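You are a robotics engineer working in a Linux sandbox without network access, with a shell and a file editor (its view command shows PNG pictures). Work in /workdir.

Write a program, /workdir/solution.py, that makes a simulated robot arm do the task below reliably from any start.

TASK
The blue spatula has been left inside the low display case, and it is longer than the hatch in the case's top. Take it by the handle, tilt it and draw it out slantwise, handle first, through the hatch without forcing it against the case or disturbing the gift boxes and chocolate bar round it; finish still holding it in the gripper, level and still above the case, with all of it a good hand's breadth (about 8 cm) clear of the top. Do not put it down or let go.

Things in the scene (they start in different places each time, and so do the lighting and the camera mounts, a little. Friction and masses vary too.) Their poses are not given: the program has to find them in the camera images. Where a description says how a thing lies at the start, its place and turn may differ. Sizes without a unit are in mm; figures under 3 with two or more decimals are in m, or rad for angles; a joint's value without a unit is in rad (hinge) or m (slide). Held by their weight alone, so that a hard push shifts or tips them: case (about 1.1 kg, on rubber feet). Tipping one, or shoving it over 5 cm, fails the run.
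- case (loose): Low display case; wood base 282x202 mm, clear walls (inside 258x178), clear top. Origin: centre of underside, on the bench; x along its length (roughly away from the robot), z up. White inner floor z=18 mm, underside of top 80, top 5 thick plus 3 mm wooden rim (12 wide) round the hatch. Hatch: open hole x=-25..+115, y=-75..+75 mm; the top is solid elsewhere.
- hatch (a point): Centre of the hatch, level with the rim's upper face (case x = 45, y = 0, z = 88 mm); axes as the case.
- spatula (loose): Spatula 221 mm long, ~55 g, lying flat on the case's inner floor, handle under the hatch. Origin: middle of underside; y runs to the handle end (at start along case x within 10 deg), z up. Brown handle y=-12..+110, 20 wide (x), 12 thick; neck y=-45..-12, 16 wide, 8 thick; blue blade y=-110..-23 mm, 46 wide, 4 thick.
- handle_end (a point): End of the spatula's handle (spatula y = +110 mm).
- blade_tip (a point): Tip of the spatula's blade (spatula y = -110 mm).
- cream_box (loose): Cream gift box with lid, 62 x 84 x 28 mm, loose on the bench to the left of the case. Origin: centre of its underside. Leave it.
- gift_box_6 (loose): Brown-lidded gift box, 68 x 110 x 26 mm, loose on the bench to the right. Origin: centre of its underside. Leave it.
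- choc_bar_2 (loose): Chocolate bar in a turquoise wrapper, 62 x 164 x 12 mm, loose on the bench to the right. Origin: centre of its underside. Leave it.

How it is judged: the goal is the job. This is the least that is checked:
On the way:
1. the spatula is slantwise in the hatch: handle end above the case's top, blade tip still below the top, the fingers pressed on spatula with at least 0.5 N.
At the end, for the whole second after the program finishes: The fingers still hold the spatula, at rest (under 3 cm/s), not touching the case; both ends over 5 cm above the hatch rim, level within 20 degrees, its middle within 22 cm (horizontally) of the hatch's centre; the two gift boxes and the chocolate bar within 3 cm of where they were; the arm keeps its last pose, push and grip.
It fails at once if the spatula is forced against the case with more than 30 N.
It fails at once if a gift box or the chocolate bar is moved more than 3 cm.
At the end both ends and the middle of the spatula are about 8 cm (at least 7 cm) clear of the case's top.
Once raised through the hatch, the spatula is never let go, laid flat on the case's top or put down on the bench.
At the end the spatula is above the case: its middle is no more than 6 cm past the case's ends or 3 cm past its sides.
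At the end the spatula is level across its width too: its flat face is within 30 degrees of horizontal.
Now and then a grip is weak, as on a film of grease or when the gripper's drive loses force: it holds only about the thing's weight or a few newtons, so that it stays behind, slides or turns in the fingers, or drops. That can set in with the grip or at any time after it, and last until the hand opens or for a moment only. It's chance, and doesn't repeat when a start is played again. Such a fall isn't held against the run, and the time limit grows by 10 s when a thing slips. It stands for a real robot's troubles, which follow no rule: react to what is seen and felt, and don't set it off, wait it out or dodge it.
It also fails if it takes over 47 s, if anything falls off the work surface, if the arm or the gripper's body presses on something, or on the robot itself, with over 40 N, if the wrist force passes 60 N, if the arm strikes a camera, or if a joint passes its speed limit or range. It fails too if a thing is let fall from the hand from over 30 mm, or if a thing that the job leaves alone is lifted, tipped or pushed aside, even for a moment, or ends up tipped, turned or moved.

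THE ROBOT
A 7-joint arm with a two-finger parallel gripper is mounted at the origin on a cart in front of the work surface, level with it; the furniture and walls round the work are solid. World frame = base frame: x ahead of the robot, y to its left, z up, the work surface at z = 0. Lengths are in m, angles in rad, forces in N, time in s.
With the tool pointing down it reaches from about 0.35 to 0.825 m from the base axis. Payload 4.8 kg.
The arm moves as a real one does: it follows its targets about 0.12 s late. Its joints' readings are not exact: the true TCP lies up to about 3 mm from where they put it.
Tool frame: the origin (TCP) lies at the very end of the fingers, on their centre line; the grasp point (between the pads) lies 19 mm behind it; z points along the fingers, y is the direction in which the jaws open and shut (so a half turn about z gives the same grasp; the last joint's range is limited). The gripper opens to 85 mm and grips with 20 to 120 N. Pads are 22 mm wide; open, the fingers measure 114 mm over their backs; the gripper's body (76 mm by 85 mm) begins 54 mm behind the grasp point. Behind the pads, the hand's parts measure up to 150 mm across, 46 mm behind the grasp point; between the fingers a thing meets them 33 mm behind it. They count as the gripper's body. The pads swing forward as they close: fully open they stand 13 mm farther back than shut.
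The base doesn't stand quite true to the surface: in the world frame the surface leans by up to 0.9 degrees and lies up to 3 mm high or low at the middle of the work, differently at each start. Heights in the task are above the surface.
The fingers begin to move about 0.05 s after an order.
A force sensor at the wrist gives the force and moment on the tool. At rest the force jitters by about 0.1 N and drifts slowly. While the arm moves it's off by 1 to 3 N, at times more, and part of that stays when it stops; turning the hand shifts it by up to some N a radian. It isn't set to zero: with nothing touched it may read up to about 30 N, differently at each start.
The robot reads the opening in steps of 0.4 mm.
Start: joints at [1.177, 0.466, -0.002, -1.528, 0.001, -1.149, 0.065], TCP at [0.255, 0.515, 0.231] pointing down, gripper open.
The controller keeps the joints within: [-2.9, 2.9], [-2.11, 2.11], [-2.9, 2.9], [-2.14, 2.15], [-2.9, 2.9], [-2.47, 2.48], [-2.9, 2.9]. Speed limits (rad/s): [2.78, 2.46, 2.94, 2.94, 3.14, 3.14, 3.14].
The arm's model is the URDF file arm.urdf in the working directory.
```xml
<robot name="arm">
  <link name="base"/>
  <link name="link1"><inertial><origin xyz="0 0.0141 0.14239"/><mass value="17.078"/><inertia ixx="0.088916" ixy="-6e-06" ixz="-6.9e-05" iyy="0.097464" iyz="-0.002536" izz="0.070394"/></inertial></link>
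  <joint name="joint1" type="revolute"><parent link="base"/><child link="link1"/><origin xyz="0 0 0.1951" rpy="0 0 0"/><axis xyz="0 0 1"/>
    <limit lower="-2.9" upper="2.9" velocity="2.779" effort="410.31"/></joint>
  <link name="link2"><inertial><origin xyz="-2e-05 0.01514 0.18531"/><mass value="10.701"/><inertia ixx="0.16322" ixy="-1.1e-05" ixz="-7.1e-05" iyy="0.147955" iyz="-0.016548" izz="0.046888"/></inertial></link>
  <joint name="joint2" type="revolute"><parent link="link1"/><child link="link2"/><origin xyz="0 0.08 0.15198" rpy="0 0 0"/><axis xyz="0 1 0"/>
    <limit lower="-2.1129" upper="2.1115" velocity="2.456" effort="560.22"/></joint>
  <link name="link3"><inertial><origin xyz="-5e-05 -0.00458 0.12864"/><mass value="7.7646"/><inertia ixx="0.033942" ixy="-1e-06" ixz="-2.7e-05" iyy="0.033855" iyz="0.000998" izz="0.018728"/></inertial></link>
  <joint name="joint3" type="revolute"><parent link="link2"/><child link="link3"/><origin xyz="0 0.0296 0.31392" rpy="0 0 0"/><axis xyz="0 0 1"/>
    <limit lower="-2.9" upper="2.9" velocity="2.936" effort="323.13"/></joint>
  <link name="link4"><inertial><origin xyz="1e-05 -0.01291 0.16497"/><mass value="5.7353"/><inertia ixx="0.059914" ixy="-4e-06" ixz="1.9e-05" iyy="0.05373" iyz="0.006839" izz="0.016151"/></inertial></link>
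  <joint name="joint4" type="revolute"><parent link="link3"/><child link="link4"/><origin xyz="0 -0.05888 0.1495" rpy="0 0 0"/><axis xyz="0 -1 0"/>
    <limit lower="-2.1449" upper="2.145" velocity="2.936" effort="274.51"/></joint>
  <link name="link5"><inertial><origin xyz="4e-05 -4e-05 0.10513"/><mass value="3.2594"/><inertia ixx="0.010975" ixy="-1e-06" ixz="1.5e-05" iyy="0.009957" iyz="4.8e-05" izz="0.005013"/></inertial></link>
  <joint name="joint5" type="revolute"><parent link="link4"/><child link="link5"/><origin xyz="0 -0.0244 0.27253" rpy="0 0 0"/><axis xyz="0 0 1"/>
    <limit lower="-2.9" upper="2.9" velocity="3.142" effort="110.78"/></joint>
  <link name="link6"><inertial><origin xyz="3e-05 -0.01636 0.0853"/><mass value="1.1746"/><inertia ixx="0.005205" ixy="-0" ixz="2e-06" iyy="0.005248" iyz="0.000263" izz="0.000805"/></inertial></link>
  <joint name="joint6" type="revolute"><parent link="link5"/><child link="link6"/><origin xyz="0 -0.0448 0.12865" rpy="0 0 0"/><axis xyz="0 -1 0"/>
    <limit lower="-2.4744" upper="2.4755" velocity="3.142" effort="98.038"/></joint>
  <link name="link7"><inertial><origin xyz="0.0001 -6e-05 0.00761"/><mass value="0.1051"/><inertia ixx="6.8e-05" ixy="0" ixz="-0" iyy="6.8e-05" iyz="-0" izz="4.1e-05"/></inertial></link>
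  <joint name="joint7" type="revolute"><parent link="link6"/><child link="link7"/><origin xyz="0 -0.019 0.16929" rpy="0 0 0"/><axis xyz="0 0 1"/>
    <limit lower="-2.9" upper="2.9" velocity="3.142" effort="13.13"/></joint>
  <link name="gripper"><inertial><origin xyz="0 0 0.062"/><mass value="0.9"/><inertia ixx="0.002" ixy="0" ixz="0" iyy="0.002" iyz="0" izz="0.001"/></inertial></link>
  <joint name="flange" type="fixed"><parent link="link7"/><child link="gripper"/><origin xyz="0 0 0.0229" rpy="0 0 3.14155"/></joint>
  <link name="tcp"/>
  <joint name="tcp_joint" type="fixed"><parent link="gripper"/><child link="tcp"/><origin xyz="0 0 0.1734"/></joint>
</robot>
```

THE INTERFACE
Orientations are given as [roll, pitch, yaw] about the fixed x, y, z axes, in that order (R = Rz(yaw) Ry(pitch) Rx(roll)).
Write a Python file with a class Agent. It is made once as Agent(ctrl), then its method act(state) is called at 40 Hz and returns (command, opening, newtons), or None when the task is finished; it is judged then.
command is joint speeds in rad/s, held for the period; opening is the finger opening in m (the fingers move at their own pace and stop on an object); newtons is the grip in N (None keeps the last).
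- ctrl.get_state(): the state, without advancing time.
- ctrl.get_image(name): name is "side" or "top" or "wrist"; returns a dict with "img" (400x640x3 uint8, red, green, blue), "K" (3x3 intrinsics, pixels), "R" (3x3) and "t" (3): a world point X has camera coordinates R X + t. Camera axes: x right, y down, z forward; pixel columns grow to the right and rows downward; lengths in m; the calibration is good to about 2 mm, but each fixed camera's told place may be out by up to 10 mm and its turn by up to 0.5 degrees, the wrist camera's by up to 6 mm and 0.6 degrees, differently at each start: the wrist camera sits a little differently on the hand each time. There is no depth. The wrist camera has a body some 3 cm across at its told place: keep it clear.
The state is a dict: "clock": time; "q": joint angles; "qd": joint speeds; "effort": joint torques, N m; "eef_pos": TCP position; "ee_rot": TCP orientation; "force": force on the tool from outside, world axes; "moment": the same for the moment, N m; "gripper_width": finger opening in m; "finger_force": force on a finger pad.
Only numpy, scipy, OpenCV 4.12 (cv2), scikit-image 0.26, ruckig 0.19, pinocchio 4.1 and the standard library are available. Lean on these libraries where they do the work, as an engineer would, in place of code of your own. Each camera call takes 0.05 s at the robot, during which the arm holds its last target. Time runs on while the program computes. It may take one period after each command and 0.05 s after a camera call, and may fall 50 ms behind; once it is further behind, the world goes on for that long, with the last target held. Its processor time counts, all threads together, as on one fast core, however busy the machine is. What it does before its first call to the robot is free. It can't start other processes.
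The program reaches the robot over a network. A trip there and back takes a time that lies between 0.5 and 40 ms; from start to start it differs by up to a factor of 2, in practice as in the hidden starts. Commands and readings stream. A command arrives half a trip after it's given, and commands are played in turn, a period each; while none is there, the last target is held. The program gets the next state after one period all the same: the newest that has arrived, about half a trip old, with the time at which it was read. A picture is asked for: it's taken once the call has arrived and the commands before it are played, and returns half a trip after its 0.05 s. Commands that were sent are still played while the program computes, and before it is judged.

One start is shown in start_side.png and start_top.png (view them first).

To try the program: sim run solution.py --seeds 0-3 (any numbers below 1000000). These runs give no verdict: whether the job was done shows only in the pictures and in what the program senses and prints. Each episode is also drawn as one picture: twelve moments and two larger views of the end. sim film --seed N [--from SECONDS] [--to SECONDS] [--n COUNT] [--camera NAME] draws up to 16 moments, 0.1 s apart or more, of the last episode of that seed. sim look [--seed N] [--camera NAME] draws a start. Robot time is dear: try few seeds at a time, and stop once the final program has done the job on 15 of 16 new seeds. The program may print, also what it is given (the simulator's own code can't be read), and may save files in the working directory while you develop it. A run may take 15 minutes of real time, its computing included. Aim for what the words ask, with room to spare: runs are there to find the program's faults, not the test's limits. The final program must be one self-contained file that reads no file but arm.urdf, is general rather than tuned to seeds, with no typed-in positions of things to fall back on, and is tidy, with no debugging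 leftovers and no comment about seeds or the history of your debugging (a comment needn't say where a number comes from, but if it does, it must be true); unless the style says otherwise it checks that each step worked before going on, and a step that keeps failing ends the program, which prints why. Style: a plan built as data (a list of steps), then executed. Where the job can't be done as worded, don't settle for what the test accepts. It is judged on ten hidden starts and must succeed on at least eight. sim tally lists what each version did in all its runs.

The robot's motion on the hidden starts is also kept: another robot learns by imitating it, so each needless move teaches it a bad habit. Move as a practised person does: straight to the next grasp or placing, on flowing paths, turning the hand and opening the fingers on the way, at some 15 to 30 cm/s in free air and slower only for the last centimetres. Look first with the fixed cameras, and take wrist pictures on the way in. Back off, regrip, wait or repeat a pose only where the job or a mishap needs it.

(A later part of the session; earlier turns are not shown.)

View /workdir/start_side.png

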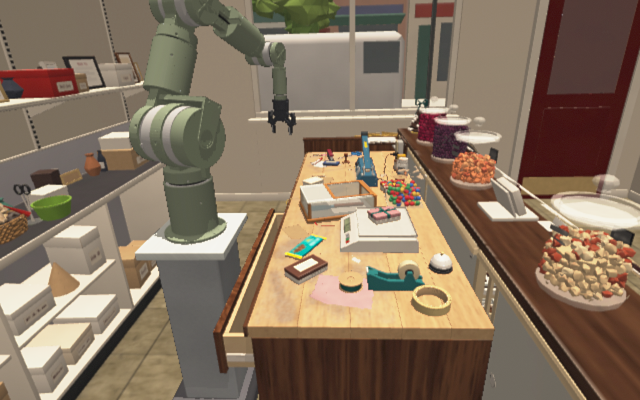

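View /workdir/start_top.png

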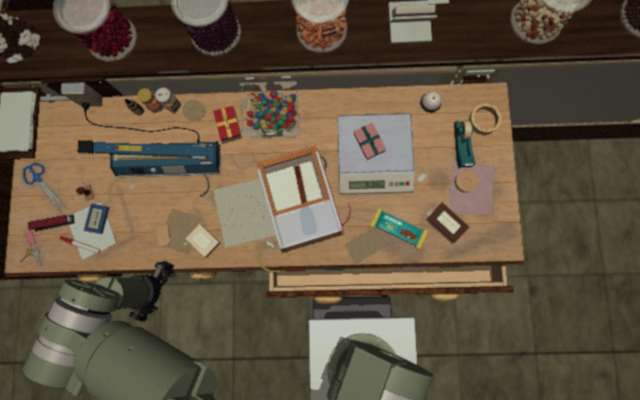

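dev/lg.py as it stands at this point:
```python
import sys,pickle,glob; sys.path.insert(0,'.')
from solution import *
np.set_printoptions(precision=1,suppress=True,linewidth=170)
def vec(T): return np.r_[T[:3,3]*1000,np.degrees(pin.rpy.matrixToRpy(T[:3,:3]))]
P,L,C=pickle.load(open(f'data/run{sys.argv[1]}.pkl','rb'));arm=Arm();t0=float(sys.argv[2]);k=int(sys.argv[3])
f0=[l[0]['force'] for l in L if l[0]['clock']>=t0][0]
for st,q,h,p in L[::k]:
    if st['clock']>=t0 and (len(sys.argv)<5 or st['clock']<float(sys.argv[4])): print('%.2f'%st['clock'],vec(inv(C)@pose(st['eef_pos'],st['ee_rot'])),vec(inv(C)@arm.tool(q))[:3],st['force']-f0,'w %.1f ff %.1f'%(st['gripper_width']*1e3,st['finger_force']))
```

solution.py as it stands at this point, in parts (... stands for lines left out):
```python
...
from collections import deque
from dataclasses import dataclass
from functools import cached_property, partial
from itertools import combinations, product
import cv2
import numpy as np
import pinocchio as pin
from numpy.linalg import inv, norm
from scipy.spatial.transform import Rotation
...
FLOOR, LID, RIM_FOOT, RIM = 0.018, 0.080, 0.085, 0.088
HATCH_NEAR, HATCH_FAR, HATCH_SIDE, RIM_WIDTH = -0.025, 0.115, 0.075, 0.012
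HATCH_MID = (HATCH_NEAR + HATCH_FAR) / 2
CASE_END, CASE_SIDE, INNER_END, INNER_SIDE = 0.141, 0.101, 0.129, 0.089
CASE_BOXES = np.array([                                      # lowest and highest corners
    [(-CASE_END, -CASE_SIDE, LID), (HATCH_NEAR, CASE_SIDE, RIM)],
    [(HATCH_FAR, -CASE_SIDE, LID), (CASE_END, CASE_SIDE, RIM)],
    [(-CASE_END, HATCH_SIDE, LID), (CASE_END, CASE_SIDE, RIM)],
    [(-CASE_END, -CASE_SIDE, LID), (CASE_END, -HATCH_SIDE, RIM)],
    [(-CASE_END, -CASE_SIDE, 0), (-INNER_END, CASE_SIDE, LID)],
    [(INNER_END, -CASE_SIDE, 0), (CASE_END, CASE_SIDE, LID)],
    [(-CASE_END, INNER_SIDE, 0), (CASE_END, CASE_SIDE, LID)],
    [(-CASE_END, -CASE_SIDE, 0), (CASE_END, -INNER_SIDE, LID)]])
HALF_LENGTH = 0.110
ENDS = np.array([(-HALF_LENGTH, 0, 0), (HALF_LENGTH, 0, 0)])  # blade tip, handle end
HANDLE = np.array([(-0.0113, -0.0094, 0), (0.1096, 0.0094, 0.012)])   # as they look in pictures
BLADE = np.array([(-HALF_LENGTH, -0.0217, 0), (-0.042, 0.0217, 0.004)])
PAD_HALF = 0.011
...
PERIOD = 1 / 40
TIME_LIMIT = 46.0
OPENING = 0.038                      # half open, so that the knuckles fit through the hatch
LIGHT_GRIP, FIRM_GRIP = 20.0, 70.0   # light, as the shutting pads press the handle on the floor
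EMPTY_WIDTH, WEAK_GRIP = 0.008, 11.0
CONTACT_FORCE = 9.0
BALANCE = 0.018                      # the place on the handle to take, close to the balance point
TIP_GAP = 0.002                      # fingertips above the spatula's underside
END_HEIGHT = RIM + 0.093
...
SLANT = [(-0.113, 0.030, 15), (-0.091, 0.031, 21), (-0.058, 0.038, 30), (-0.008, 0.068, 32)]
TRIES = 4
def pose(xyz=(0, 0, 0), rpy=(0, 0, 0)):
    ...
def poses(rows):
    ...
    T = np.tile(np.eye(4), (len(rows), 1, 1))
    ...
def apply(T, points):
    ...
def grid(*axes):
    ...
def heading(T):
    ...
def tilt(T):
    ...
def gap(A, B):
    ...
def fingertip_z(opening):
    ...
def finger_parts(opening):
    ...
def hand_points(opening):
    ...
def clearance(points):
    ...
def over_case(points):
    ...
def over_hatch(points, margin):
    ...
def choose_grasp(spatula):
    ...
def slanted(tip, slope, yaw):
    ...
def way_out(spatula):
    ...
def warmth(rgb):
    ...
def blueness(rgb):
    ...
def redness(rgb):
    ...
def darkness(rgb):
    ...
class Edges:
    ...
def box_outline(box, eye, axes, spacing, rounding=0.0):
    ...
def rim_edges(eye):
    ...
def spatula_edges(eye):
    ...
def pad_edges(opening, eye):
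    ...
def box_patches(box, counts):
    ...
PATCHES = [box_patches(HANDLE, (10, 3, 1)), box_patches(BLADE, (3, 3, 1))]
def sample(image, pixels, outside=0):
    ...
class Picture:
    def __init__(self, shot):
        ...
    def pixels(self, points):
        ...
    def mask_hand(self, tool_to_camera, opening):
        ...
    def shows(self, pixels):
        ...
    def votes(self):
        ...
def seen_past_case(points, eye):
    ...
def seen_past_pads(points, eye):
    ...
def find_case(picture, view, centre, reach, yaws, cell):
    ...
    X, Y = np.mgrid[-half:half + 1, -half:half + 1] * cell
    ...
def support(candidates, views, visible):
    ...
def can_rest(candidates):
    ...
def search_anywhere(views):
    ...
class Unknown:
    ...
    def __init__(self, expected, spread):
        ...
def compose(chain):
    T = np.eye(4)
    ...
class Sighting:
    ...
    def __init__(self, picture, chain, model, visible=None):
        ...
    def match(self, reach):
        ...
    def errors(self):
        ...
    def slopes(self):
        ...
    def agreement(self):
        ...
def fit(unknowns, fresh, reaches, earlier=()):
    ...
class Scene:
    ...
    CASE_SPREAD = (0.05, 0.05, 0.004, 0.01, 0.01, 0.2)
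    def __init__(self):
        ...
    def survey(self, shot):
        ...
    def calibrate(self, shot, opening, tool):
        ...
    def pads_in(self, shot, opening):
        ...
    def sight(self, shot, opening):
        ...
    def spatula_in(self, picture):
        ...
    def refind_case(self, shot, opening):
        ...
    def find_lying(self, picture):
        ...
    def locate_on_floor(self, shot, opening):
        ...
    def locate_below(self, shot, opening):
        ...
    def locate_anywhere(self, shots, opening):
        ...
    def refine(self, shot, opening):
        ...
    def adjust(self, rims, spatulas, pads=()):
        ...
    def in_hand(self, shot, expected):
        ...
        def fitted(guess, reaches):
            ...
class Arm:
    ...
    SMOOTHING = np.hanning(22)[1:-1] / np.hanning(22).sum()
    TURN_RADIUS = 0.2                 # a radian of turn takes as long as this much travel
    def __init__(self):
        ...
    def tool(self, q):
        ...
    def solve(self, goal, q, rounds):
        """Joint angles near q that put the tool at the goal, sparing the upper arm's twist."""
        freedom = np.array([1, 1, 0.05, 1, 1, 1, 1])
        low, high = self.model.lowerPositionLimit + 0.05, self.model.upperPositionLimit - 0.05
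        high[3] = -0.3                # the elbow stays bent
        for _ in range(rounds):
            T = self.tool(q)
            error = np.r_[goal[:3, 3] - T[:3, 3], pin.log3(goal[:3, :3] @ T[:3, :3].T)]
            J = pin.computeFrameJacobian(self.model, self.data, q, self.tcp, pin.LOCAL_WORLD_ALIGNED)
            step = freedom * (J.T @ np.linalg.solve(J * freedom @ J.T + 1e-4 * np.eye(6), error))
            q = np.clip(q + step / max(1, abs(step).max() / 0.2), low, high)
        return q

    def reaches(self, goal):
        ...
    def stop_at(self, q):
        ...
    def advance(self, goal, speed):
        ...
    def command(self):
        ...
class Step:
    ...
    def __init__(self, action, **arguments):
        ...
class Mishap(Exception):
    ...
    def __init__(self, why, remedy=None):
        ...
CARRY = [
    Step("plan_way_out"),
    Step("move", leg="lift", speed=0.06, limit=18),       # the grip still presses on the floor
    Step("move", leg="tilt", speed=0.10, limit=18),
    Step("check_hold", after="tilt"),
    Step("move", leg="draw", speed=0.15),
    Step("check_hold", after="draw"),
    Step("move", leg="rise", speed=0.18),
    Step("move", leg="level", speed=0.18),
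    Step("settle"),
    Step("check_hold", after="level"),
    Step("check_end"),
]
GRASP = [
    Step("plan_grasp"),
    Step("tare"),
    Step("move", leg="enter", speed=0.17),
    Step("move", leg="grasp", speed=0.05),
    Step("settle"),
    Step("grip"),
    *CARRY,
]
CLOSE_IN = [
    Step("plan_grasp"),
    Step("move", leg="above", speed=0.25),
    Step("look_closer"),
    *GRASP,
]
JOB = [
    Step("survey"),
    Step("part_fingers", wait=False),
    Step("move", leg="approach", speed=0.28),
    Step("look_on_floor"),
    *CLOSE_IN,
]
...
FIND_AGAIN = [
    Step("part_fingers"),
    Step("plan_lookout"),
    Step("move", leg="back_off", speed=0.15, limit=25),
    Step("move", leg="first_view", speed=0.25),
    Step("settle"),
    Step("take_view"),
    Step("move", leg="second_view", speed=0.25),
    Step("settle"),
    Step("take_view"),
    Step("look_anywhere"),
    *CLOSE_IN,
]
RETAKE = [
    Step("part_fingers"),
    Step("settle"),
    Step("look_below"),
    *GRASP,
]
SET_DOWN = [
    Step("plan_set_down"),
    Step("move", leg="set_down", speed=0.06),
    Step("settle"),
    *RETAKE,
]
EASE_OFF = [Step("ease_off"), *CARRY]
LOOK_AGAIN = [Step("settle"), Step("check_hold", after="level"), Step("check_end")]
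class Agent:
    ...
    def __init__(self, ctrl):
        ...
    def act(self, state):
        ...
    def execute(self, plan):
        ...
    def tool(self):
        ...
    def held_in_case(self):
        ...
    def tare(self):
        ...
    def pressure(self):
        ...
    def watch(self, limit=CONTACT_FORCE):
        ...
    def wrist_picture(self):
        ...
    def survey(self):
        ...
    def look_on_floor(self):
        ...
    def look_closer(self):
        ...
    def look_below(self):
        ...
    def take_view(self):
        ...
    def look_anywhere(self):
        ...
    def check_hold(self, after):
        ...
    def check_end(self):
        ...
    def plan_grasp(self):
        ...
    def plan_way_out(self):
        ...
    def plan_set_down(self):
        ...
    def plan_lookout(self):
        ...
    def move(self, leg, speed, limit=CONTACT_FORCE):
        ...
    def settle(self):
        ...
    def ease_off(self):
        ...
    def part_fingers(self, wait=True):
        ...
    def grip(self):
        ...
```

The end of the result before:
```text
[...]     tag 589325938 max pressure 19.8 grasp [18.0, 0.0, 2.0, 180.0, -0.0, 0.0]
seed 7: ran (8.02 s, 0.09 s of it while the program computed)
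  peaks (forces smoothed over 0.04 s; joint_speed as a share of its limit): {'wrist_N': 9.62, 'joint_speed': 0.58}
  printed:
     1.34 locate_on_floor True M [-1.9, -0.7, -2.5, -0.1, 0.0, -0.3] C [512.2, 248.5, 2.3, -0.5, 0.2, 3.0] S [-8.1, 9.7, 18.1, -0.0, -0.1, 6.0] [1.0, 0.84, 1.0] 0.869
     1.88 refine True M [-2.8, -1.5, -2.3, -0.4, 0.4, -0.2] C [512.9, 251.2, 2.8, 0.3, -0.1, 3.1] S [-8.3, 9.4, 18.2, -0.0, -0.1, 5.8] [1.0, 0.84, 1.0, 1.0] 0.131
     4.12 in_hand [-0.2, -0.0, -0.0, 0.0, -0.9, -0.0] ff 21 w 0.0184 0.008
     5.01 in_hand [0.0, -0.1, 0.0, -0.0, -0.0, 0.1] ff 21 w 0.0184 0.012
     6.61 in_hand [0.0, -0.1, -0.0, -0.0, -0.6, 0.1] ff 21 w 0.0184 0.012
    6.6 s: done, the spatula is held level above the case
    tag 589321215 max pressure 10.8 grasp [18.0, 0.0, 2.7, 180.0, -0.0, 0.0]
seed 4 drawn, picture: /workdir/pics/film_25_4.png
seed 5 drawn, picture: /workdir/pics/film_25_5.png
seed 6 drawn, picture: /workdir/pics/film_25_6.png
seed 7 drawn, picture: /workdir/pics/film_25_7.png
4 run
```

```bash
cd /workdir; python3 dev/lg.py 589325938 2.8 1 3.8; python3 dev/lg.py 589342475 0 3; python3 - <<'E'
import pickle,numpy as np
np.set_printoptions(precision=2,suppress=True,linewidth=170)
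P,L,C=pickle.load(open('data/run589342475.pkl','rb'))
for a in L[130::4]: print('%.2f'%a[0]['clock'],a[0]['q'],a[0]['qd'])
E
```

View /workdir/pics/film_25_4.png

```text
2.82 [ 16.3   4.1  53.8 179.9  -0.1  -2.9] [16.   2.5 32.3] [0. 0. 0.] w 37.9 ff 0.0
2.84 [ 16.3   4.1  50.1 179.9  -0.1  -2.9] [16.   2.5 30.5] [-0.1  0.3 -0.7] w 37.9 ff 0.0
2.87 [ 16.1   4.   46.6 179.9  -0.1  -3. ] [16.   2.5 29. ] [-0.5  0.4 -1.2] w 37.9 ff 0.0
2.89 [ 16.    3.8  43.3 179.9  -0.1  -3. ] [16.   2.5 27.6] [-0.7  0.1 -1.8] w 37.9 ff 0.0
2.92 [ 15.8   3.7  40.2 179.9  -0.   -3. ] [16.   2.5 26.4] [-0.   0.5 -2.4] w 37.9 ff 0.0
2.94 [ 15.6   3.5  37.3 179.9  -0.   -3. ] [16.   2.5 25.3] [-0.3 -0.1 -2.3] w 37.9 ff 0.0
2.97 [ 15.5   3.3  34.7 179.9   0.   -3. ] [16.   2.5 24.3] [-0.2  0.2 -1.9] w 37.9 ff 0.0
2.99 [ 15.4   3.1  32.4 179.9   0.   -3. ] [16.   2.5 23.4] [-0.3  0.3 -1.2] w 37.9 ff 0.0
3.02 [ 15.3   2.9  30.4 179.9   0.1  -3. ] [16.   2.5 22.7] [-0.2  0.8 -1.5] w 37.9 ff 0.0
3.04 [ 15.3   2.8  28.7 179.9   0.1  -3. ] [16.   2.5 22. ] [-0.2  1.1 -1.3] w 37.9 ff 0.0
3.07 [ 15.4   2.7  27.2 179.9   0.1  -3.1] [16.   2.5 21.5] [ 0.4  0.9 -1.1] w 37.9 ff 0.0
3.09 [ 15.5   2.6  26.  179.9   0.   -3.1] [16.   2.5 21.1] [ 0.5  1.  -1.2] w 37.9 ff 0.0
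3.12 [ 15.7   2.6  25.1 179.9   0.   -3.1] [16.   2.5 20.8] [ 0.3  0.8 -0.9] w 37.9 ff 0.0
3.14 [ 15.9   2.6  24.3 180.   -0.   -3.1] [16.   2.5 20.5] [ 0.6  1.3 -0.9] w 37.9 ff 0.0
3.17 [ 16.2   2.6  23.7 180.   -0.1  -3.1] [16.   2.5 20.4] [ 0.3  0.9 -0.8] w 37.9 ff 0.0
3.19 [ 16.4   2.7  23.3 180.   -0.1  -3.1] [16.   2.5 20.3] [ 0.4  1.1 -0.7] w 37.9 ff 0.0
3.22 [  16.6    2.7   23.  -180.    -0.1   -3.1] [16.   2.5 20.3] [ 0.6  0.8 -0.4] w 37.9 ff 0.0
3.24 [  16.8    2.7   22.8 -180.    -0.2   -3.1] [16.   2.5 20.3] [ 0.3  0.9 -0.6] w 37.9 ff 0.0
3.27 [  17.     2.8   22.6 -180.    -0.2   -3.1] [16.   2.5 20.2] [ 0.1  0.5 -0.9] w 37.9 ff 0.0
3.29 [  17.1    2.8   22.5 -180.    -0.2   -3.1] [16.   2.5 20.2] [ 0.3  0.6 -1. ] w 37.9 ff 0.0
3.32 [  17.3    2.8   22.4 -179.9   -0.2   -3.1] [16.   2.5 20.2] [ 0.5  0.6 -0.9] w 37.9 ff 0.0
3.34 [  17.4    2.9   22.4 -179.9   -0.3   -3.1] [16.   2.5 20.2] [ 0.4  1.  -0.9] w 37.9 ff 0.0
3.37 [  17.4    2.9   22.4 -179.9   -0.3   -3.1] [16.   2.5 20.2] [ 0.2  0.7 -0.7] w 37.5 ff 0.0
3.39 [  17.5    2.9   22.4 -179.9   -0.3   -3.1] [16.   2.5 20.2] [ 0.6  0.5 -1.1] w 34.5 ff 0.0
3.42 [  17.5    2.9   22.4 -179.9   -0.3   -3.1] [16.   2.5 20.2] [ 0.3  0.5 -0.9] w 31.0 ff 0.0
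3.44 [  17.5    2.9   22.4 -179.9   -0.3   -3.1] [16.   2.5 20.2] [ 0.4  0.7 -1. ] w 27.2 ff 0.0
3.47 [  17.6    2.9   22.4 -179.9   -0.3   -3.1] [16.   2.5 20.2] [ 0.4  0.4 -1.1] w 23.4 ff 0.0
3.49 [  17.6    2.9   22.4 -179.9   -0.3   -3.1] [16.   2.5 20.2] [ 0.4  0.5 -1. ] w 19.5 ff 0.0
3.52 [  17.6    2.9   22.4 -179.9   -0.3   -3.1] [16.   2.5 20.2] [-0.9  0.2  9.7] w 18.4 ff 21.9
3.54 [  17.6    2.9   22.3 -179.9   -0.3   -3.1] [16.   2.5 20.2] [-0.7  0.8 15. ] w 18.4 ff 22.6
3.57 [  17.6    2.9   22.3 -179.9   -0.3   -3.1] [16.   2.5 20.3] [-0.8  0.8 17.1] w 18.4 ff 22.8
3.59 [  17.6    2.9   22.3 -179.9   -0.3   -3.1] [17.6  2.9 22.3] [-0.6  1.1 18.6] w 18.4 ff 23.0
3.62 [  17.6    2.9   22.3 -179.9   -0.3   -3.1] [17.6  2.9 22.3] [-0.6  1.  18.9] w 18.4 ff 23.0
3.64 [  17.6    2.9   22.3 -179.9   -0.3   -3.1] [17.6  2.9 22.3] [-0.7  1.  18.9] w 18.4 ff 23.0
3.67 [  17.6    2.9   22.3 -179.9   -0.3   -3.1] [17.6  2.9 22.4] [-0.7  1.  18.9] w 18.4 ff 23.0
3.69 [  17.6    2.9   22.3 -179.9   -0.3   -3.1] [17.6  2.9 22.4] [-0.6  1.  19. ] w 18.4 ff 23.0
3.72 [  17.6    2.9   22.3 -179.9   -0.3   -3.1] [17.6  2.9 22.6] [-0.8  1.1 18.7] w 18.4 ff 23.0
3.74 [  17.6    2.9   22.3 -179.9   -0.3   -3.1] [17.6  2.9 22.8] [-0.7  1.  18.8] w 18.4 ff 23.0
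3.77 [  17.6    2.9   22.3 -179.9   -0.3   -3.1] [17.6  2.9 23.1] [-0.7  1.  19. ] w 18.4 ff 23.0
3.79 [  17.6    2.9   22.3 -179.9   -0.3   -3.1] [17.5  2.9 23.4] [-0.7  1.1 19. ] w 18.4 ff 23.0
0.00 [-287.1  289.   228.4  180.    -0.2   66.4] [-287.1  289.   228.4] [0. 0. 0.] w 85.4 ff 0.0
0.24 [-287.1  289.   228.4  180.    -0.2   66.4] [-286.6  288.6  228.3] [-0.1  0.1  0. ] w 85.4 ff 0.0
0.32 [-287.1  289.   228.4  180.    -0.2   66.4] [-284.1  286.2  227.9] [0.  0.  0.2] w 78.9 ff 0.0
0.39 [-287.1  289.   228.4  180.    -0.2   66.4] [-277.8  280.4  226.9] [-0.2 -0.1 -0.2] w 68.6 ff 0.0
0.47 [-286.2  288.7  228.8  180.    -0.2   66. ] [-267.4  270.6  225.3] [-0.6  1.3 -0.2] w 57.8 ff 0.0
0.54 [-281.4  287.2  229.7 -180.    -0.5   64.8] [-253.9  257.8  223.1] [-1.2  1.3 -0.3] w 46.3 ff 0.0
0.62 [-272.7  280.4  228.5 -180.    -0.6   62.5] [-239.1  243.4  220.7] [-0.7  0.5  0.9] w 38.3 ff 0.0
0.69 [-260.4  267.6  226.  -180.    -0.5   59.4] [-224.2  228.9  218.3] [-0.8  0.3  0.6] w 37.9 ff 0.0
0.77 [-245.5  252.7  223.9  180.    -0.4   55.6] [-209.2  214.4  215.8] [-1.   1.5  0.4] w 37.9 ff 0.0
0.84 [-229.7  237.7  222.2  179.9   -0.5   51.7] [-194.3  199.9  213.4] [0.9 1.  0.1] w 37.9 ff 0.0
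0.92 [-213.9  222.9  220.5  179.9   -0.6   47.7] [-179.3  185.4  211. ] [ 1.3  1.6 -1. ] w 37.9 ff 0.0
0.99 [-198.7  208.3  218.4  180.    -0.6   43.7] [-164.4  170.9  208.6] [-0.6 -0.9 -1.1] w 37.9 ff 0.0
1.07 [-183.9  193.8  216.  -180.    -0.6   39.6] [-149.4  156.4  206.1] [0.8 1.7 2. ] w 37.9 ff 0.0
1.14 [-168.9  179.1  213.4 -180.    -0.6   35.6] [-134.4  141.9  203.7] [-0.4  1.6  0.2] w 37.9 ff 0.0
1.22 [-153.9  164.5  211.3 -179.9   -0.6   31.6] [-119.5  127.4  201.3] [ 0.3 -0.1 -0.2] w 37.9 ff 0.0
1.29 [-138.7  150.1  210.1 -179.8   -0.7   27.6] [-104.5  112.8  198.8] [ 0.4  1.8 -0.7] w 37.9 ff 0.0
1.37 [-123.4  135.8  209.3 -179.7   -0.9   23.6] [-89.6  98.3 196.4] [ 1.5  1.  -1.4] w 37.9 ff 0.0
1.44 [-108.7  120.9  207.5 -179.7   -0.9   19.6] [-74.6  83.8 194. ] [ 2.4  1.2 -1. ] w 37.9 ff 0.0
1.71 [ -80.3   84.5  195.8 -180.    -0.1   11. ] [-60.   69.6 191.2] [ 0.   0.3 -0.5] w 37.9 ff 0.0
1.78 [ -78.    84.7  195.2 -179.8   -0.2   10.1] [-46.5  56.1 186.9] [-0.8  2.  -0.3] w 37.9 ff 0.0
1.86 [ -68.6   78.6  194.8 -179.7   -0.3    7.7] [-34.7  43.9 179.8] [0.8 2.7 0.9] w 37.9 ff 0.0
1.93 [ -54.6   66.7  192.6 -179.6   -0.5    4.5] [-24.7  33.1 169.5] [ 1.1 -0.   0.7] w 37.9 ff 0.0
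2.01 [ -40.6   53.   187.3 -179.5   -0.5    1.5] [-16.   23.3 156.7] [0.  0.1 2. ] w 37.9 ff 0.0
2.17 [ -18.7   28.4  164.8 -179.7   -0.3   -2.5] [ -8.1  14.1 142.9] [ 0.8 -0.   0.5] w 37.9 ff 0.0
2.25 [ -15.6   23.3  156.2 -179.9   -0.    -3.1] [ -1.3   6.  129.5] [-0.8  0.4 -0.2] w 37.9 ff 0.0
2.33 [  -9.5   20.1  148.9 -179.7   -0.2   -3.7] [  3.6   0.  116.7] [-0.8  2.2  0.6] w 37.9 ff 0.0
2.40 [  -1.3   14.3  139.8 -179.6   -0.5   -4.3] [  6.4  -3.3 104.2] [ 0.6  1.  -0.7] w 37.9 ff 0.0
2.48 [   6.3    7.3  128.  -179.5   -0.6   -5. ] [ 7.3 -4.5 91.7] [0.9 0.2 1. ] w 37.9 ff 0.0
2.55 [  10.9    1.4  114.2 -179.6   -0.5   -5.6] [ 7.4 -4.6 79.1] [ 0.2  0.1 -0.1] w 37.9 ff 0.0
2.62 [  12.3   -1.8   99.9 -179.7   -0.4   -5.8] [ 7.3 -4.6 66.4] [0.3 0.6 0.7] w 37.9 ff 0.0
2.70 [  12.3   -2.8   86.3 -179.8   -0.3   -5.9] [ 7.2 -4.6 54.3] [ 0.6  0.4 -0.5] w 37.9 ff 0.0
2.77 [  12.2   -2.9   73.7 -179.8   -0.3   -5.9] [ 7.1 -4.6 43.9] [-0.5  0.9  0.5] w 37.9 ff 0.0
2.85 [  12.2   -2.9   61.8 -179.8   -0.4   -5.9] [ 7.  -4.7 35.9] [ 0.4  1.5 -0.2] w 37.9 ff 0.0
2.92 [  11.8   -3.2   50.5 -179.8   -0.4   -5.8] [ 7.  -4.7 30.2] [0.7 2.3 1.1] w 37.9 ff 0.0
3.00 [  10.5   -3.9   40.4 -179.9   -0.2   -5.8] [ 7.  -4.7 26.2] [ 0.1  1.9 -0.8] w 37.9 ff 0.0
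3.08 [  8.8  -4.8  32.5 180.   -0.1  -5.8] [ 7.  -4.7 23.3] [ 0.2  1.3 -0.7] w 37.9 ff 0.0
3.15 [  8.   -5.3  27.4 180.   -0.   -5.8] [ 7.  -4.7 21.3] [0.1 1.3 0.1] w 37.9 ff 0.0
3.23 [  8.1  -5.2  24.6 180.   -0.1  -5.8] [ 7.  -4.7 20.4] [ 0.8  1.3 -0.3] w 37.9 ff 0.0
3.30 [   8.5   -4.9   23.3 -180.    -0.2   -5.8] [ 7.  -4.7 20.1] [0.6 1.2 0.4] w 37.9 ff 0.0
3.38 [   8.8   -4.8   22.7 -179.9   -0.2   -5.8] [ 7.  -4.7 20.1] [0.7 1.5 0.3] w 37.9 ff 0.0
3.45 [   8.9   -4.7   22.4 -179.9   -0.2   -5.8] [ 7.  -4.7 20.1] [0.9 0.9 0.1] w 34.5 ff 0.0
3.52 [   8.8   -4.8   22.2 -179.9   -0.2   -5.8] [ 7.  -4.7 20.1] [0.5 1.1 0.2] w 23.4 ff 0.0
3.60 [   8.8   -4.8   22.1 -179.9   -0.2   -5.8] [ 7.  -4.7 20.1] [-1.2  1.8 15.6] w 18.4 ff 22.5
3.67 [   8.8   -4.8   22.2 -179.9   -0.2   -5.8] [ 7.  -4.7 20.2] [-1.3  1.8 15.3] w 18.4 ff 22.4
3.75 [   8.8   -4.8   22.2 -179.9   -0.2   -5.8] [ 7.  -4.7 21. ] [-1.3  1.8 15.5] w 18.4 ff 22.4
3.83 [   8.8   -4.8   22.2 -179.9   -0.2   -5.8] [ 7.  -4.7 22.8] [-1.2  2.  15.3] w 18.4 ff 22.4
3.90 [   8.8   -4.8   22.2 -179.9   -0.2   -5.8] [ 7.3 -4.8 26.1] [-1.5  1.9 15.3] w 18.4 ff 22.4
3.98 [   8.8   -4.8   22.1 -179.9   -0.2   -5.8] [ 7.9 -5.  30.6] [-1.2  1.8 15.4] w 18.4 ff 22.4
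4.05 [   7.9   -5.2   22.3 -179.9   -0.2   -5.9] [ 8.9 -5.4 35.8] [ 0.5  0.8 -0.8] w 18.4 ff 20.8
4.12 [   7.1   -5.3   23.4 -179.9   -0.6   -6.3] [10.3 -5.8 41.3] [ 0.5  1.  -1.7] w 18.4 ff 20.7
4.20 [  8.   -6.2  27.3 179.9  -1.8  -6.2] [11.7 -6.1 47. ] [ 0.7  0.4 -1.5] w 18.4 ff 20.7
4.28 [  9.3  -6.4  33.6 179.9  -3.6  -6.1] [13.2 -6.4 52.8] [ 0.5  1.3 -2.4] w 18.4 ff 20.7
4.44 [ 10.3  -6.4  49.4 179.9  -7.6  -5.8] [14.9 -6.9 58.6] [-0.5  0.2 -0.8] w 18.4 ff 20.7
4.52 [  12.5   -5.1   54.1 -179.8   -8.8   -6.1] [17.8 -7.7 64.6] [-0.3  1.9 -0.8] w 18.4 ff 20.8
4.59 [  17.3   -5.    57.8 -179.8  -10.6   -6.3] [22.5 -8.7 70.9] [ 1.   1.9 -1.2] w 18.4 ff 20.7
4.67 [ 19.2  -6.8  61.2 180.  -12.6  -6.3] [28.7 -9.8 77.6] [ 0.5  1.6 -1.7] w 18.4 ff 20.7
4.74 [ 21.6  -8.7  66.4 179.8 -14.9  -6.3] [ 36.3 -11.   84.8] [ 0.2  0.7 -1. ] w 18.4 ff 20.7
4.82 [ 26.8  -9.8  73.7 179.7 -17.5  -6.4] [ 43.9 -12.1  92.1] [0.  0.7 0.4] w 18.4 ff 20.7
4.89 [ 34.3 -10.6  82.1 179.8 -20.2  -6.4] [ 50.4 -12.4  98.8] [ 0.7  2.1 -0.5] w 18.4 ff 20.8
4.97 [ 42.  -11.7  90.2 179.8 -22.9  -6.4] [ 56.1 -11.7 105.2] [-0.9  1.7 -1.1] w 18.4 ff 20.8
5.04 [ 48.5 -12.6  97.  179.8 -25.1  -6.3] [ 63.8 -10.5 113.4] [ 0.4  1.2 -1.3] w 18.4 ff 20.8
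5.12 [ 54.1 -12.6 102.9 179.8 -27.1  -6.2] [ 71.6 -11.  119.6] [ 0.1  0.8 -1.9] w 18.4 ff 20.8
5.19 [ 59.8 -12.5 108.7 179.7 -28.7  -5.7] [ 80.3 -11.9 125.9] [-0.6  1.5 -1.6] w 18.4 ff 20.8
5.37 [ 68.1 -13.9 117.1 179.7 -30.1  -5.6] [ 88.9 -12.9 132.6] [-1.3  1.3 -1.4] w 18.4 ff 20.8
5.44 [ 73.7 -12.1 121.5 179.7 -30.5  -5.2] [ 96.4 -13.7 140.2] [-1.5  1.2 -1.7] w 18.4 ff 20.8
5.52 [ 81.9 -12.2 127.4 179.7 -31.   -4.9] [101.9 -14.4 149.4] [ 0.3  1.7 -2.3] w 18.4 ff 20.8
5.59 [ 90.  -13.6 134.1 179.7 -31.3  -5.1] [105.1 -15.4 159.6] [ 0.9  1.8 -1.1] w 18.4 ff 20.8
5.67 [ 96.7 -14.7 141.8 179.6 -31.6  -5.1] [107.  -17.3 169.1] [ 0.8  0.7 -1. ] w 18.4 ff 20.8
5.74 [100.9 -16.5 150.5 179.4 -31.6  -5. ] [107.6 -19.7 175.6] [ 1.4  0.6 -0.7] w 18.4 ff 20.8
5.82 [102.9 -19.2 160.1 179.  -31.2  -4.9] [106.6 -20.8 178.2] [-0.4  0.2 -0.6] w 18.4 ff 20.8
5.89 [103.9 -21.8 169.4 178.7 -30.1  -5.1] [103.7 -19.5 178.8] [-0.7  0.2 -1.2] w 18.4 ff 20.8
5.97 [104.2 -23.  176.7 178.6 -28.3  -5.5] [ 99.4 -15.7 179. ] [ 0.4  0.4 -1.5] w 18.4 ff 20.8
6.04 [102.8 -22.8 181.3 178.6 -25.5  -5.7] [ 96.  -12.5 179.8] [ 0.7  0.8 -1.2] w 18.4 ff 20.8
6.12 [ 99.4 -20.8 184.4 178.8 -21.6  -5.9] [ 93.3 -10.3 180.8] [-0.8  0.4 -1.7] w 18.4 ff 20.8
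6.19 [ 97.9 -16.4 187.6 179.4 -17.6  -6.2] [ 90.7  -8.3 182. ] [-0.7  1.9 -0.2] w 18.4 ff 20.8
6.27 [ 96.7 -13.5 189.1 179.6 -13.7  -6.2] [ 88.5  -6.6 183.3] [-0.   0.7 -0.7] w 18.4 ff 20.8
6.34 [ 94.2 -11.7 188.6 179.6  -9.8  -6.1] [ 86.9  -5.4 184.3] [-0.5  1.1 -1.1] w 18.4 ff 20.7
6.42 [ 92.1  -9.9 187.5 179.7  -6.3  -6.1] [ 86.   -4.9 184.9] [ 0.8  0.8 -0.9] w 18.4 ff 20.7
6.49 [ 91.3  -8.4 186.2 179.8  -3.6  -6. ] [ 85.7  -4.7 185.1] [ 0.5  1.3 -0.6] w 18.4 ff 20.7
6.57 [ 90.8  -7.6 184.7 179.8  -1.8  -5.9] [ 85.7  -4.7 185.1] [ 0.8  1.5 -0.6] w 18.4 ff 20.7
6.64 [ 89.6  -7.4 183.5 179.8  -0.9  -5.9] [ 85.7  -4.7 185.1] [ 0.7  0.7 -0.8] w 18.4 ff 20.7
6.72 [ 87.3  -6.8 183.6 179.8  -0.4  -5.8] [ 85.7  -4.7 185.1] [ 0.4  1.2 -0.3] w 18.4 ff 20.7
6.79 [ 85.6  -6.1 183.8 179.8  -0.1  -5.7] [ 85.7  -4.7 185.1] [-0.2  1.2 -1.2] w 18.4 ff 20.7
3.70 [ 0.46  0.74 -0.04 -1.68  0.03 -0.72  0.56] [-0.  0. -0. -0. -0.  0.  0.]
3.80 [ 0.46  0.74 -0.04 -1.68  0.03 -0.72  0.56] [ 0. -0. -0.  0. -0. -0. -0.]
3.90 [ 0.46  0.74 -0.04 -1.68  0.03 -0.72  0.56] [ 0.  0. -0.  0.  0.  0. -0.]
4.00 [ 0.46  0.74 -0.04 -1.68  0.03 -0.72  0.56] [-0.   -0.01  0.   -0.01 -0.    0.   -0.  ]
4.10 [ 0.46  0.74 -0.04 -1.69  0.03 -0.72  0.57] [ 0.05 -0.1   0.   -0.15 -0.1   0.16  0.19]
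4.20 [ 0.47  0.72 -0.04 -1.71  0.01 -0.69  0.59] [ 0.15 -0.24 -0.03 -0.33 -0.35  0.36  0.35]
4.39 [ 0.51  0.66 -0.05 -1.79 -0.08 -0.6   0.69] [ 0.19 -0.29 -0.06 -0.39 -0.41  0.37  0.37]
4.49 [ 0.52  0.64 -0.05 -1.82 -0.1  -0.58  0.72] [ 0.11 -0.14 -0.03 -0.17 -0.28  0.31  0.42]
4.59 [ 0.54  0.63 -0.06 -1.84 -0.15 -0.53  0.78] [ 0.2  -0.14 -0.08 -0.37 -0.7   0.51  0.75]
4.69 [ 0.56  0.61 -0.07 -1.89 -0.24 -0.48  0.87] [ 0.25 -0.19 -0.13 -0.49 -0.96  0.57  1.03]
4.79 [ 0.59  0.59 -0.08 -1.93 -0.35 -0.42  0.98] [ 0.25 -0.18 -0.18 -0.46 -1.29  0.59  1.33]
4.89 [ 0.61  0.58 -0.11 -1.98 -0.5  -0.36  1.14] [ 0.24 -0.13 -0.25 -0.42 -1.69  0.57  1.67]
4.99 [ 0.63  0.57 -0.13 -2.02 -0.68 -0.31  1.31] [ 0.2  -0.07 -0.3  -0.36 -1.84  0.46  1.78]
5.09 [ 0.65  0.56 -0.16 -2.05 -0.86 -0.27  1.49] [ 0.15 -0.03 -0.3  -0.28 -1.87  0.36  1.78]
5.19 [ 0.66  0.56 -0.19 -2.07 -1.04 -0.24  1.65] [ 0.06 -0.02 -0.24 -0.12 -1.35  0.18  1.03]
5.39 [ 0.66  0.55 -0.21 -2.07 -1.1  -0.23  1.7 ] [-0.03 -0.02  0.    0.1   0.   -0.   -0.  ]
5.49 [ 0.66  0.55 -0.21 -2.05 -1.09 -0.24  1.66] [-0.09 -0.02  0.04  0.23  0.43 -0.11 -0.5 ]
5.59 [ 0.65  0.55 -0.2  -2.02 -1.03 -0.25  1.6 ] [-0.1  -0.06  0.09  0.26  0.61 -0.2  -0.69]
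5.69 [ 0.64  0.54 -0.19 -2.   -0.96 -0.28  1.52] [-0.07 -0.13  0.11  0.25  0.82 -0.31 -0.91]
5.79 [ 0.63  0.52 -0.18 -1.97 -0.86 -0.32  1.41] [-0.07 -0.19  0.15  0.35  1.29 -0.53 -1.36]
5.89 [ 0.62  0.51 -0.16 -1.92 -0.7  -0.39  1.25] [-0.15 -0.15  0.19  0.59  1.71 -0.78 -1.73]
5.99 [ 0.6   0.5  -0.14 -1.85 -0.53 -0.47  1.07] [-0.25  0.    0.2   0.81  1.79 -1.02 -1.84]
6.09 [ 0.57  0.5  -0.12 -1.76 -0.35 -0.59  0.89] [-0.36  0.14  0.18  1.06  1.77 -1.37 -1.79]
6.19 [ 0.53  0.53 -0.11 -1.65 -0.2  -0.73  0.73] [-0.37  0.3   0.12  1.11  1.21 -1.36 -1.24]
6.29 [ 0.5   0.56 -0.1  -1.54 -0.1  -0.87  0.63] [-0.33  0.4   0.07  1.01  0.83 -1.31 -0.84]
6.39 [ 0.47  0.6  -0.09 -1.45 -0.03 -0.99  0.56] [-0.27  0.42  0.05  0.88  0.56 -1.1  -0.54]
6.49 [ 0.44  0.64 -0.09 -1.37  0.02 -1.08  0.52] [-0.17  0.33  0.03  0.6   0.31 -0.71 -0.29]
6.59 [ 0.43  0.67 -0.08 -1.33  0.04 -1.13  0.5 ] [-0.07  0.15  0.01  0.25  0.12 -0.31 -0.12]
6.69 [ 0.43  0.67 -0.08 -1.32  0.04 -1.15  0.49] [-0.01 -0.    0.01  0.03  0.05 -0.11 -0.03]
6.79 [ 0.43  0.67 -0.08 -1.32  0.05 -1.16  0.49] [ 0.   -0.01  0.01 -0.    0.02 -0.03 -0.01]
```

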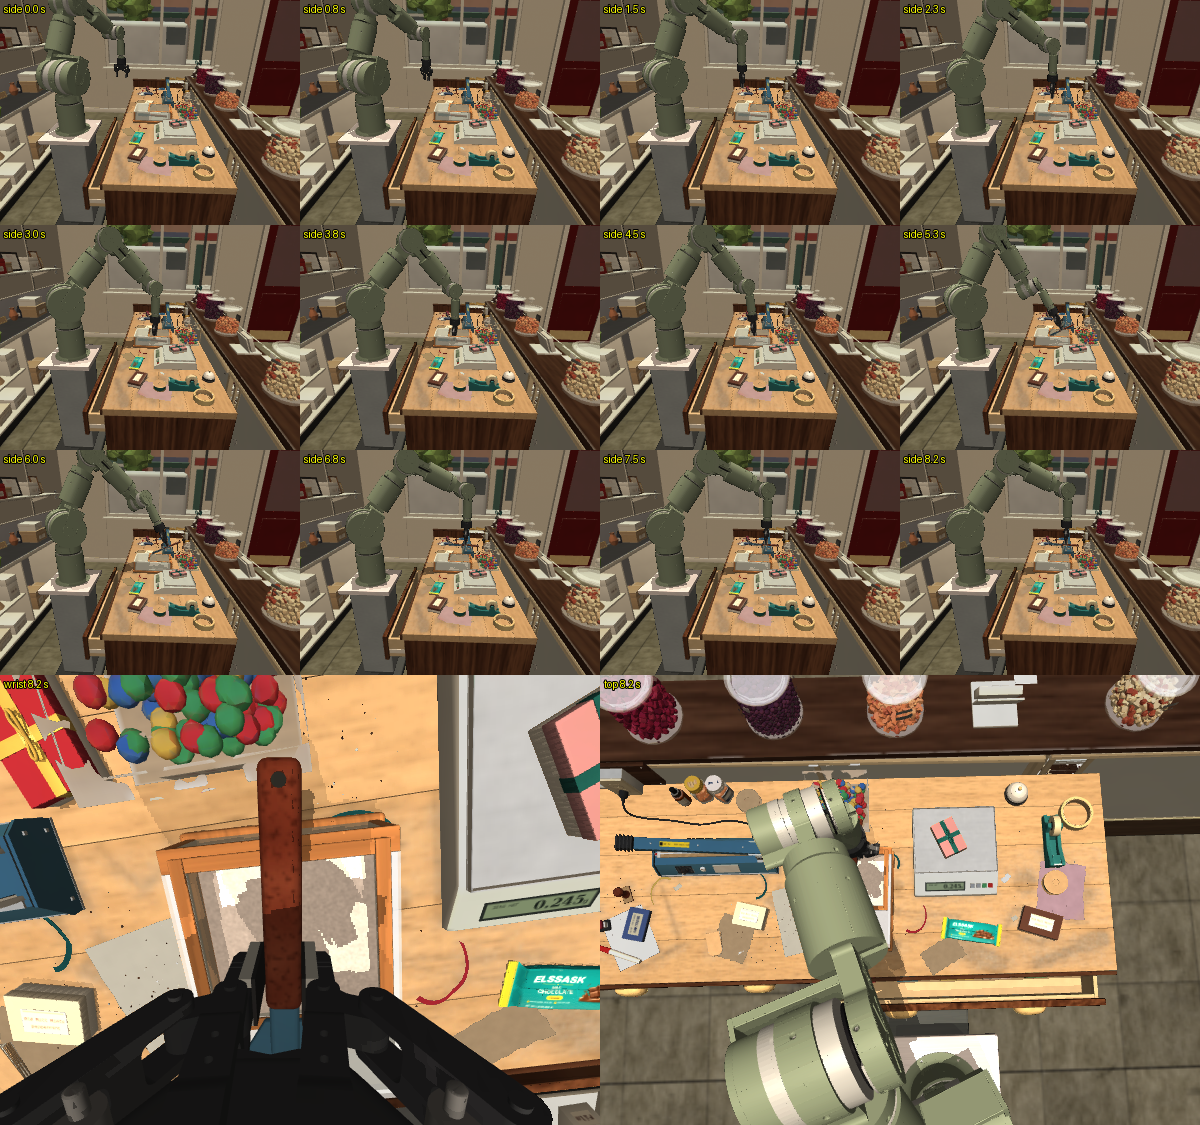

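```bash
cd /workdir; cat > dev/t6.py <<'E'
import sys,pickle,time; sys.path.insert(0,'.')
src=open('solution.py').read()
import numpy as np
np.set_printoptions(precision=2,suppress=True,linewidth=170)
for fr,sl in (('1, 1, 0.05, 1, 1, 1, 1',32),('1, 1, 0.05, 1, 1, 1, 1',25),('1, 1, 1, 1, 1, 1, 1',25),('1, 1, 1, 1, 0.2, 1, 1',25),('1, 1, 1, 1, 0.05, 1, 1',25)):
    g={'__name__':'__main__'};exec(src.replace('1, 1, 0.05, 1, 1, 1, 1',fr),g);globals().update({k:v for k,v in g.items() if k!='__name__'})
    g['SLANT'][:]=[(-0.113, 0.030, 15), (-0.091, 0.031, 21), (-0.058, 0.038, min(30,sl)), (-0.008, 0.068, sl)]
    print(fr,sl)
    for x,y,a,b in ((.527,.212,-3,-9),(.485,.205,9,-3),(.485,.205,23,0),(.527,.2,33,9),(.48,.19,33,9),(.54,.28,-3,-9),(.47,.18,15,0)):
        arm=Arm();arm.stop_at([1.177, 0.466, -0.002, -1.528, 0.001, -1.149, 0.065]);C=pose((x,y,0),(0,0,np.radians(a)));S=pose((-.008,0,FLOOR),(0,0,np.radians(b)));G=choose_grasp(S)[0]
        for T in (C@S@G@pose((0,0,-.13)),C@S@G):
            while not arm.advance(T,.2):arm.command()
        Q=[];err=0
        for T in sum(way_out(S).values(),[])+[pose((.06,0,END_HEIGHT),(0,0,np.radians(b)))]:
            while not arm.advance(C@T@G,.14):arm.command();Q.append(arm.target);err=max(err,gap(arm.tool(arm.lead_q),arm.lead)[0])
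        Q=np.array(Q);print('  ',x,y,a,'range',np.ptp(Q,axis=0),'vmax %.2f'%(abs(np.diff(Q,axis=0)).max()*40),'q4 %.2f q6 %.2f err %.1f'%(Q[:,3].min(),Q[:,5].max(),err*1e3),'q3 %.2f'%Q[0,2])
E
OMP_NUM_THREADS=1 python3 dev/t6.py
cat > dev/t7.py <<'E'
import sys,pickle,time,cProfile,pstats; sys.path.insert(0,'.')
from solution import *
P,L,C=pickle.load(open('data/run589342475.pkl','rb'))
def go():
    sc=Scene();sc.survey(P[0]);sc.calibrate(P[1],.0854,pose(P[1]['st']['eef_pos'],P[1]['st']['ee_rot']));return sc
for i in range(3):
    t=time.time();sc=go();t1=time.time();sc.locate_on_floor(P[2],.0379);t2=time.time();choose_grasp(sc.spatula.T);t3=time.time();sc.refine(P[3],.0379);print(t1-t,t2-t1,t3-t2,time.time()-t3)
sc=go();pr=cProfile.Profile();pr.enable();sc.locate_on_floor(P[2],.0379);choose_grasp(sc.spatula.T);pr.disable();pstats.Stats(pr).sort_stats('cumtime').print_stats(16)
E
OMP_NUM_THREADS=1 python3 dev/t7.py | cut -c1-130
```

```text
1, 1, 0.05, 1, 1, 1, 1 32
   0.527 0.212 -3 range [0.23 0.21 0.17 0.53 1.2  0.62 1.22] vmax 1.89 q4 -2.08 q6 -0.25 err 3.8 q3 -0.04
   0.485 0.205 9 range [0.42 0.19 0.41 0.47 0.64 0.83 0.75] vmax 1.75 q4 -2.09 q6 0.01 err 57.0 q3 -0.04
   0.485 0.205 23 range [0.09 0.25 0.09 0.44 0.09 0.77 0.1 ] vmax 1.21 q4 -2.09 q6 -0.03 err 49.3 q3 -0.03
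   0.527 0.2 33 range [0.16 0.27 0.06 0.39 0.67 0.57 0.72] vmax 1.36 q4 -1.95 q6 -0.30 err 0.0 q3 -0.02
   0.48 0.19 33 range [0.19 0.28 0.07 0.37 0.77 0.55 0.85] vmax 1.65 q4 -2.07 q6 -0.26 err 0.0 q3 -0.02
   0.54 0.28 -3 range [0.21 0.2  0.12 0.51 0.98 0.57 1.  ] vmax 1.73 q4 -1.94 q6 -0.37 err 0.0 q3 -0.03
   0.47 0.18 15 range [0.26 0.2  0.25 0.42 0.29 0.79 0.33] vmax 1.23 q4 -2.09 q6 -0.00 err 78.2 q3 -0.03
1, 1, 0.05, 1, 1, 1, 1 25
   0.527 0.212 -3 range [0.18 0.17 0.1  0.45 0.74 0.54 0.77] vmax 1.61 q4 -2.00 q6 -0.32 err 0.0 q3 -0.04
   0.485 0.205 9 range [0.2  0.19 0.16 0.43 0.57 0.65 0.62] vmax 1.44 q4 -2.09 q6 -0.14 err 33.7 q3 -0.04
   0.485 0.205 23 range [0.04 0.21 0.03 0.42 0.07 0.63 0.08] vmax 1.20 q4 -2.09 q6 -0.16 err 8.3 q3 -0.03
   0.527 0.2 33 range [0.1  0.2  0.03 0.38 0.42 0.51 0.45] vmax 1.04 q4 -1.93 q6 -0.35 err 0.0 q3 -0.02
   0.48 0.19 33 range [0.12 0.22 0.04 0.35 0.47 0.51 0.51] vmax 1.10 q4 -2.05 q6 -0.29 err 0.0 q3 -0.02
   0.54 0.28 -3 range [0.18 0.16 0.08 0.44 0.66 0.5  0.68] vmax 1.39 q4 -1.87 q6 -0.42 err 0.0 q3 -0.03
   0.47 0.18 15 range [0.15 0.19 0.13 0.39 0.19 0.65 0.24] vmax 1.21 q4 -2.09 q6 -0.12 err 60.9 q3 -0.03
1, 1, 1, 1, 1, 1, 1 25
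   0.527 0.212 -3 range [0.33 0.1  0.28 0.36 0.09 0.53 0.16] vmax 1.06 q4 -1.79 q6 -0.37 err 0.0 q3 -0.30
   0.485 0.205 9 range [0.23 0.14 0.19 0.39 0.08 0.59 0.06] vmax 1.15 q4 -1.96 q6 -0.23 err 0.0 q3 -0.27
   0.485 0.205 23 range [0.06 0.2  0.06 0.41 0.15 0.6  0.14] vmax 1.15 q4 -2.01 q6 -0.22 err 0.0 q3 -0.22
   0.527 0.2 33 range [0.21 0.23 0.19 0.4  0.27 0.53 0.33] vmax 1.03 q4 -1.93 q6 -0.34 err 0.0 q3 -0.14
   0.48 0.19 33 range [0.25 0.25 0.23 0.39 0.3  0.53 0.37] vmax 1.01 q4 -2.06 q6 -0.28 err 0.0 q3 -0.17
   0.54 0.28 -3 range [0.34 0.09 0.3  0.35 0.11 0.51 0.19] vmax 1.02 q4 -1.67 q6 -0.45 err 0.0 q3 -0.27
   0.47 0.18 15 range [0.12 0.18 0.12 0.4  0.12 0.6  0.09] vmax 1.15 q4 -2.05 q6 -0.19 err 0.0 q3 -0.25
1, 1, 1, 1, 0.2, 1, 1 25
   0.527 0.212 -3 range [0.38 0.09 0.35 0.35 0.05 0.54 0.17] vmax 1.05 q4 -1.82 q6 -0.35 err 0.0 q3 -0.17
   0.485 0.205 9 range [0.27 0.13 0.24 0.39 0.02 0.6  0.09] vmax 1.15 q4 -1.99 q6 -0.21 err 0.0 q3 -0.16
   0.485 0.205 23 range [0.05 0.2  0.06 0.43 0.05 0.62 0.04] vmax 1.17 q4 -2.05 q6 -0.19 err 0.0 q3 -0.13
   0.527 0.2 33 range [0.29 0.25 0.29 0.45 0.11 0.57 0.18] vmax 1.09 q4 -2.00 q6 -0.29 err 0.0 q3 -0.09
   0.48 0.19 33 range [0.31 0.25 0.3  0.43 0.17 0.57 0.23] vmax 1.07 q4 -2.09 q6 -0.24 err 27.6 q3 -0.11
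   0.54 0.28 -3 range [0.38 0.09 0.37 0.35 0.05 0.51 0.18] vmax 1.01 q4 -1.69 q6 -0.44 err 0.0 q3 -0.15
   0.47 0.18 15 range [0.13 0.18 0.13 0.41 0.03 0.62 0.02] vmax 1.17 q4 -2.09 q6 -0.16 err 0.8 q3 -0.15
1, 1, 1, 1, 0.05, 1, 1 25
   0.527 0.212 -3 range [0.42 0.1  0.41 0.35 0.02 0.54 0.18] vmax 1.05 q4 -1.84 q6 -0.34 err 0.0 q3 -0.07
   0.485 0.205 9 range [0.31 0.13 0.29 0.38 0.01 0.6  0.11] vmax 1.15 q4 -2.01 q6 -0.20 err 0.0 q3 -0.07
   0.485 0.205 23 range [0.06 0.2  0.06 0.42 0.01 0.62 0.01] vmax 1.18 q4 -2.07 q6 -0.17 err 0.0 q3 -0.06
   0.527 0.2 33 range [0.31 0.26 0.32 0.46 0.03 0.58 0.11] vmax 1.12 q4 -2.04 q6 -0.27 err 0.0 q3 -0.04
   0.48 0.19 33 range [0.34 0.26 0.34 0.4  0.09 0.59 0.14] vmax 1.11 q4 -2.09 q6 -0.21 err 61.2 q3 -0.05
   0.54 0.28 -3 range [0.42 0.1  0.43 0.34 0.02 0.51 0.18] vmax 1.00 q4 -1.71 q6 -0.43 err 0.0 q3 -0.06
   0.47 0.18 15 range [0.17 0.17 0.16 0.39 0.01 0.63 0.05] vmax 1.18 q4 -2.09 q6 -0.14 err 18.3 q3 -0.07
0.12137722969055176 0.07360553741455078 0.013121843338012695 0.01920914649963379
0.06416916847229004 0.05938434600830078 0.011277198791503906 0.020380735397338867
0.06843090057373047 0.05915689468383789 0.009892940521240234 0.012502431869506836
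         18625 function calls (18623 primitive calls) in 0.087 seconds

   Ordered by: cumulative time
   List reduced from 192 to 16 due to restriction <16>

   ncalls  tottime  percall  cumtime  percall filename:lineno(function)
        1    0.000    0.000    0.075    0.075 /workdir/solution.py:577(locate_on_floor)
        3    0.002    0.001    0.034    0.011 /workdir/solution.py:495(fit)
        1    0.000    0.000    0.030    0.030 /workdir/solution.py:567(find_lying)
        1    0.000    0.000    0.027    0.027 /workdir/solution.py:556(refind_case)
        9    0.003    0.000    0.021    0.002 /workdir/solution.py:443(match)
        1    0.001    0.001    0.019    0.019 /workdir/solution.py:329(find_case)
        1    0.001    0.001    0.017    0.017 /workdir/solution.py:352(support)
        1    0.000    0.000    0.017    0.017 /workdir/solution.py:608(adjust)
        5    0.016    0.003    0.016    0.003 {matchTemplate}
        1    0.000    0.000    0.013    0.013 /workdir/solution.py:136(choose_grasp)
        1    0.004    0.004    0.010    0.010 /workdir/solution.py:119(clearance)
       26    0.004    0.000    0.010    0.000 /workdir/solution.py:218(box_outline)
       72    0.001    0.000    0.008    0.000 /workdir/solution.py:480(slopes)
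      151    0.007    0.000    0.007    0.000 {method 'reduce' of 'numpy.ufunc' objects}
      162    0.005    0.000    0.006    0.000 /workdir/solution.py:69(apply)
        5    0.000    0.000    0.006    0.001 /workdir/solution.py:248(spatula_edges)
```

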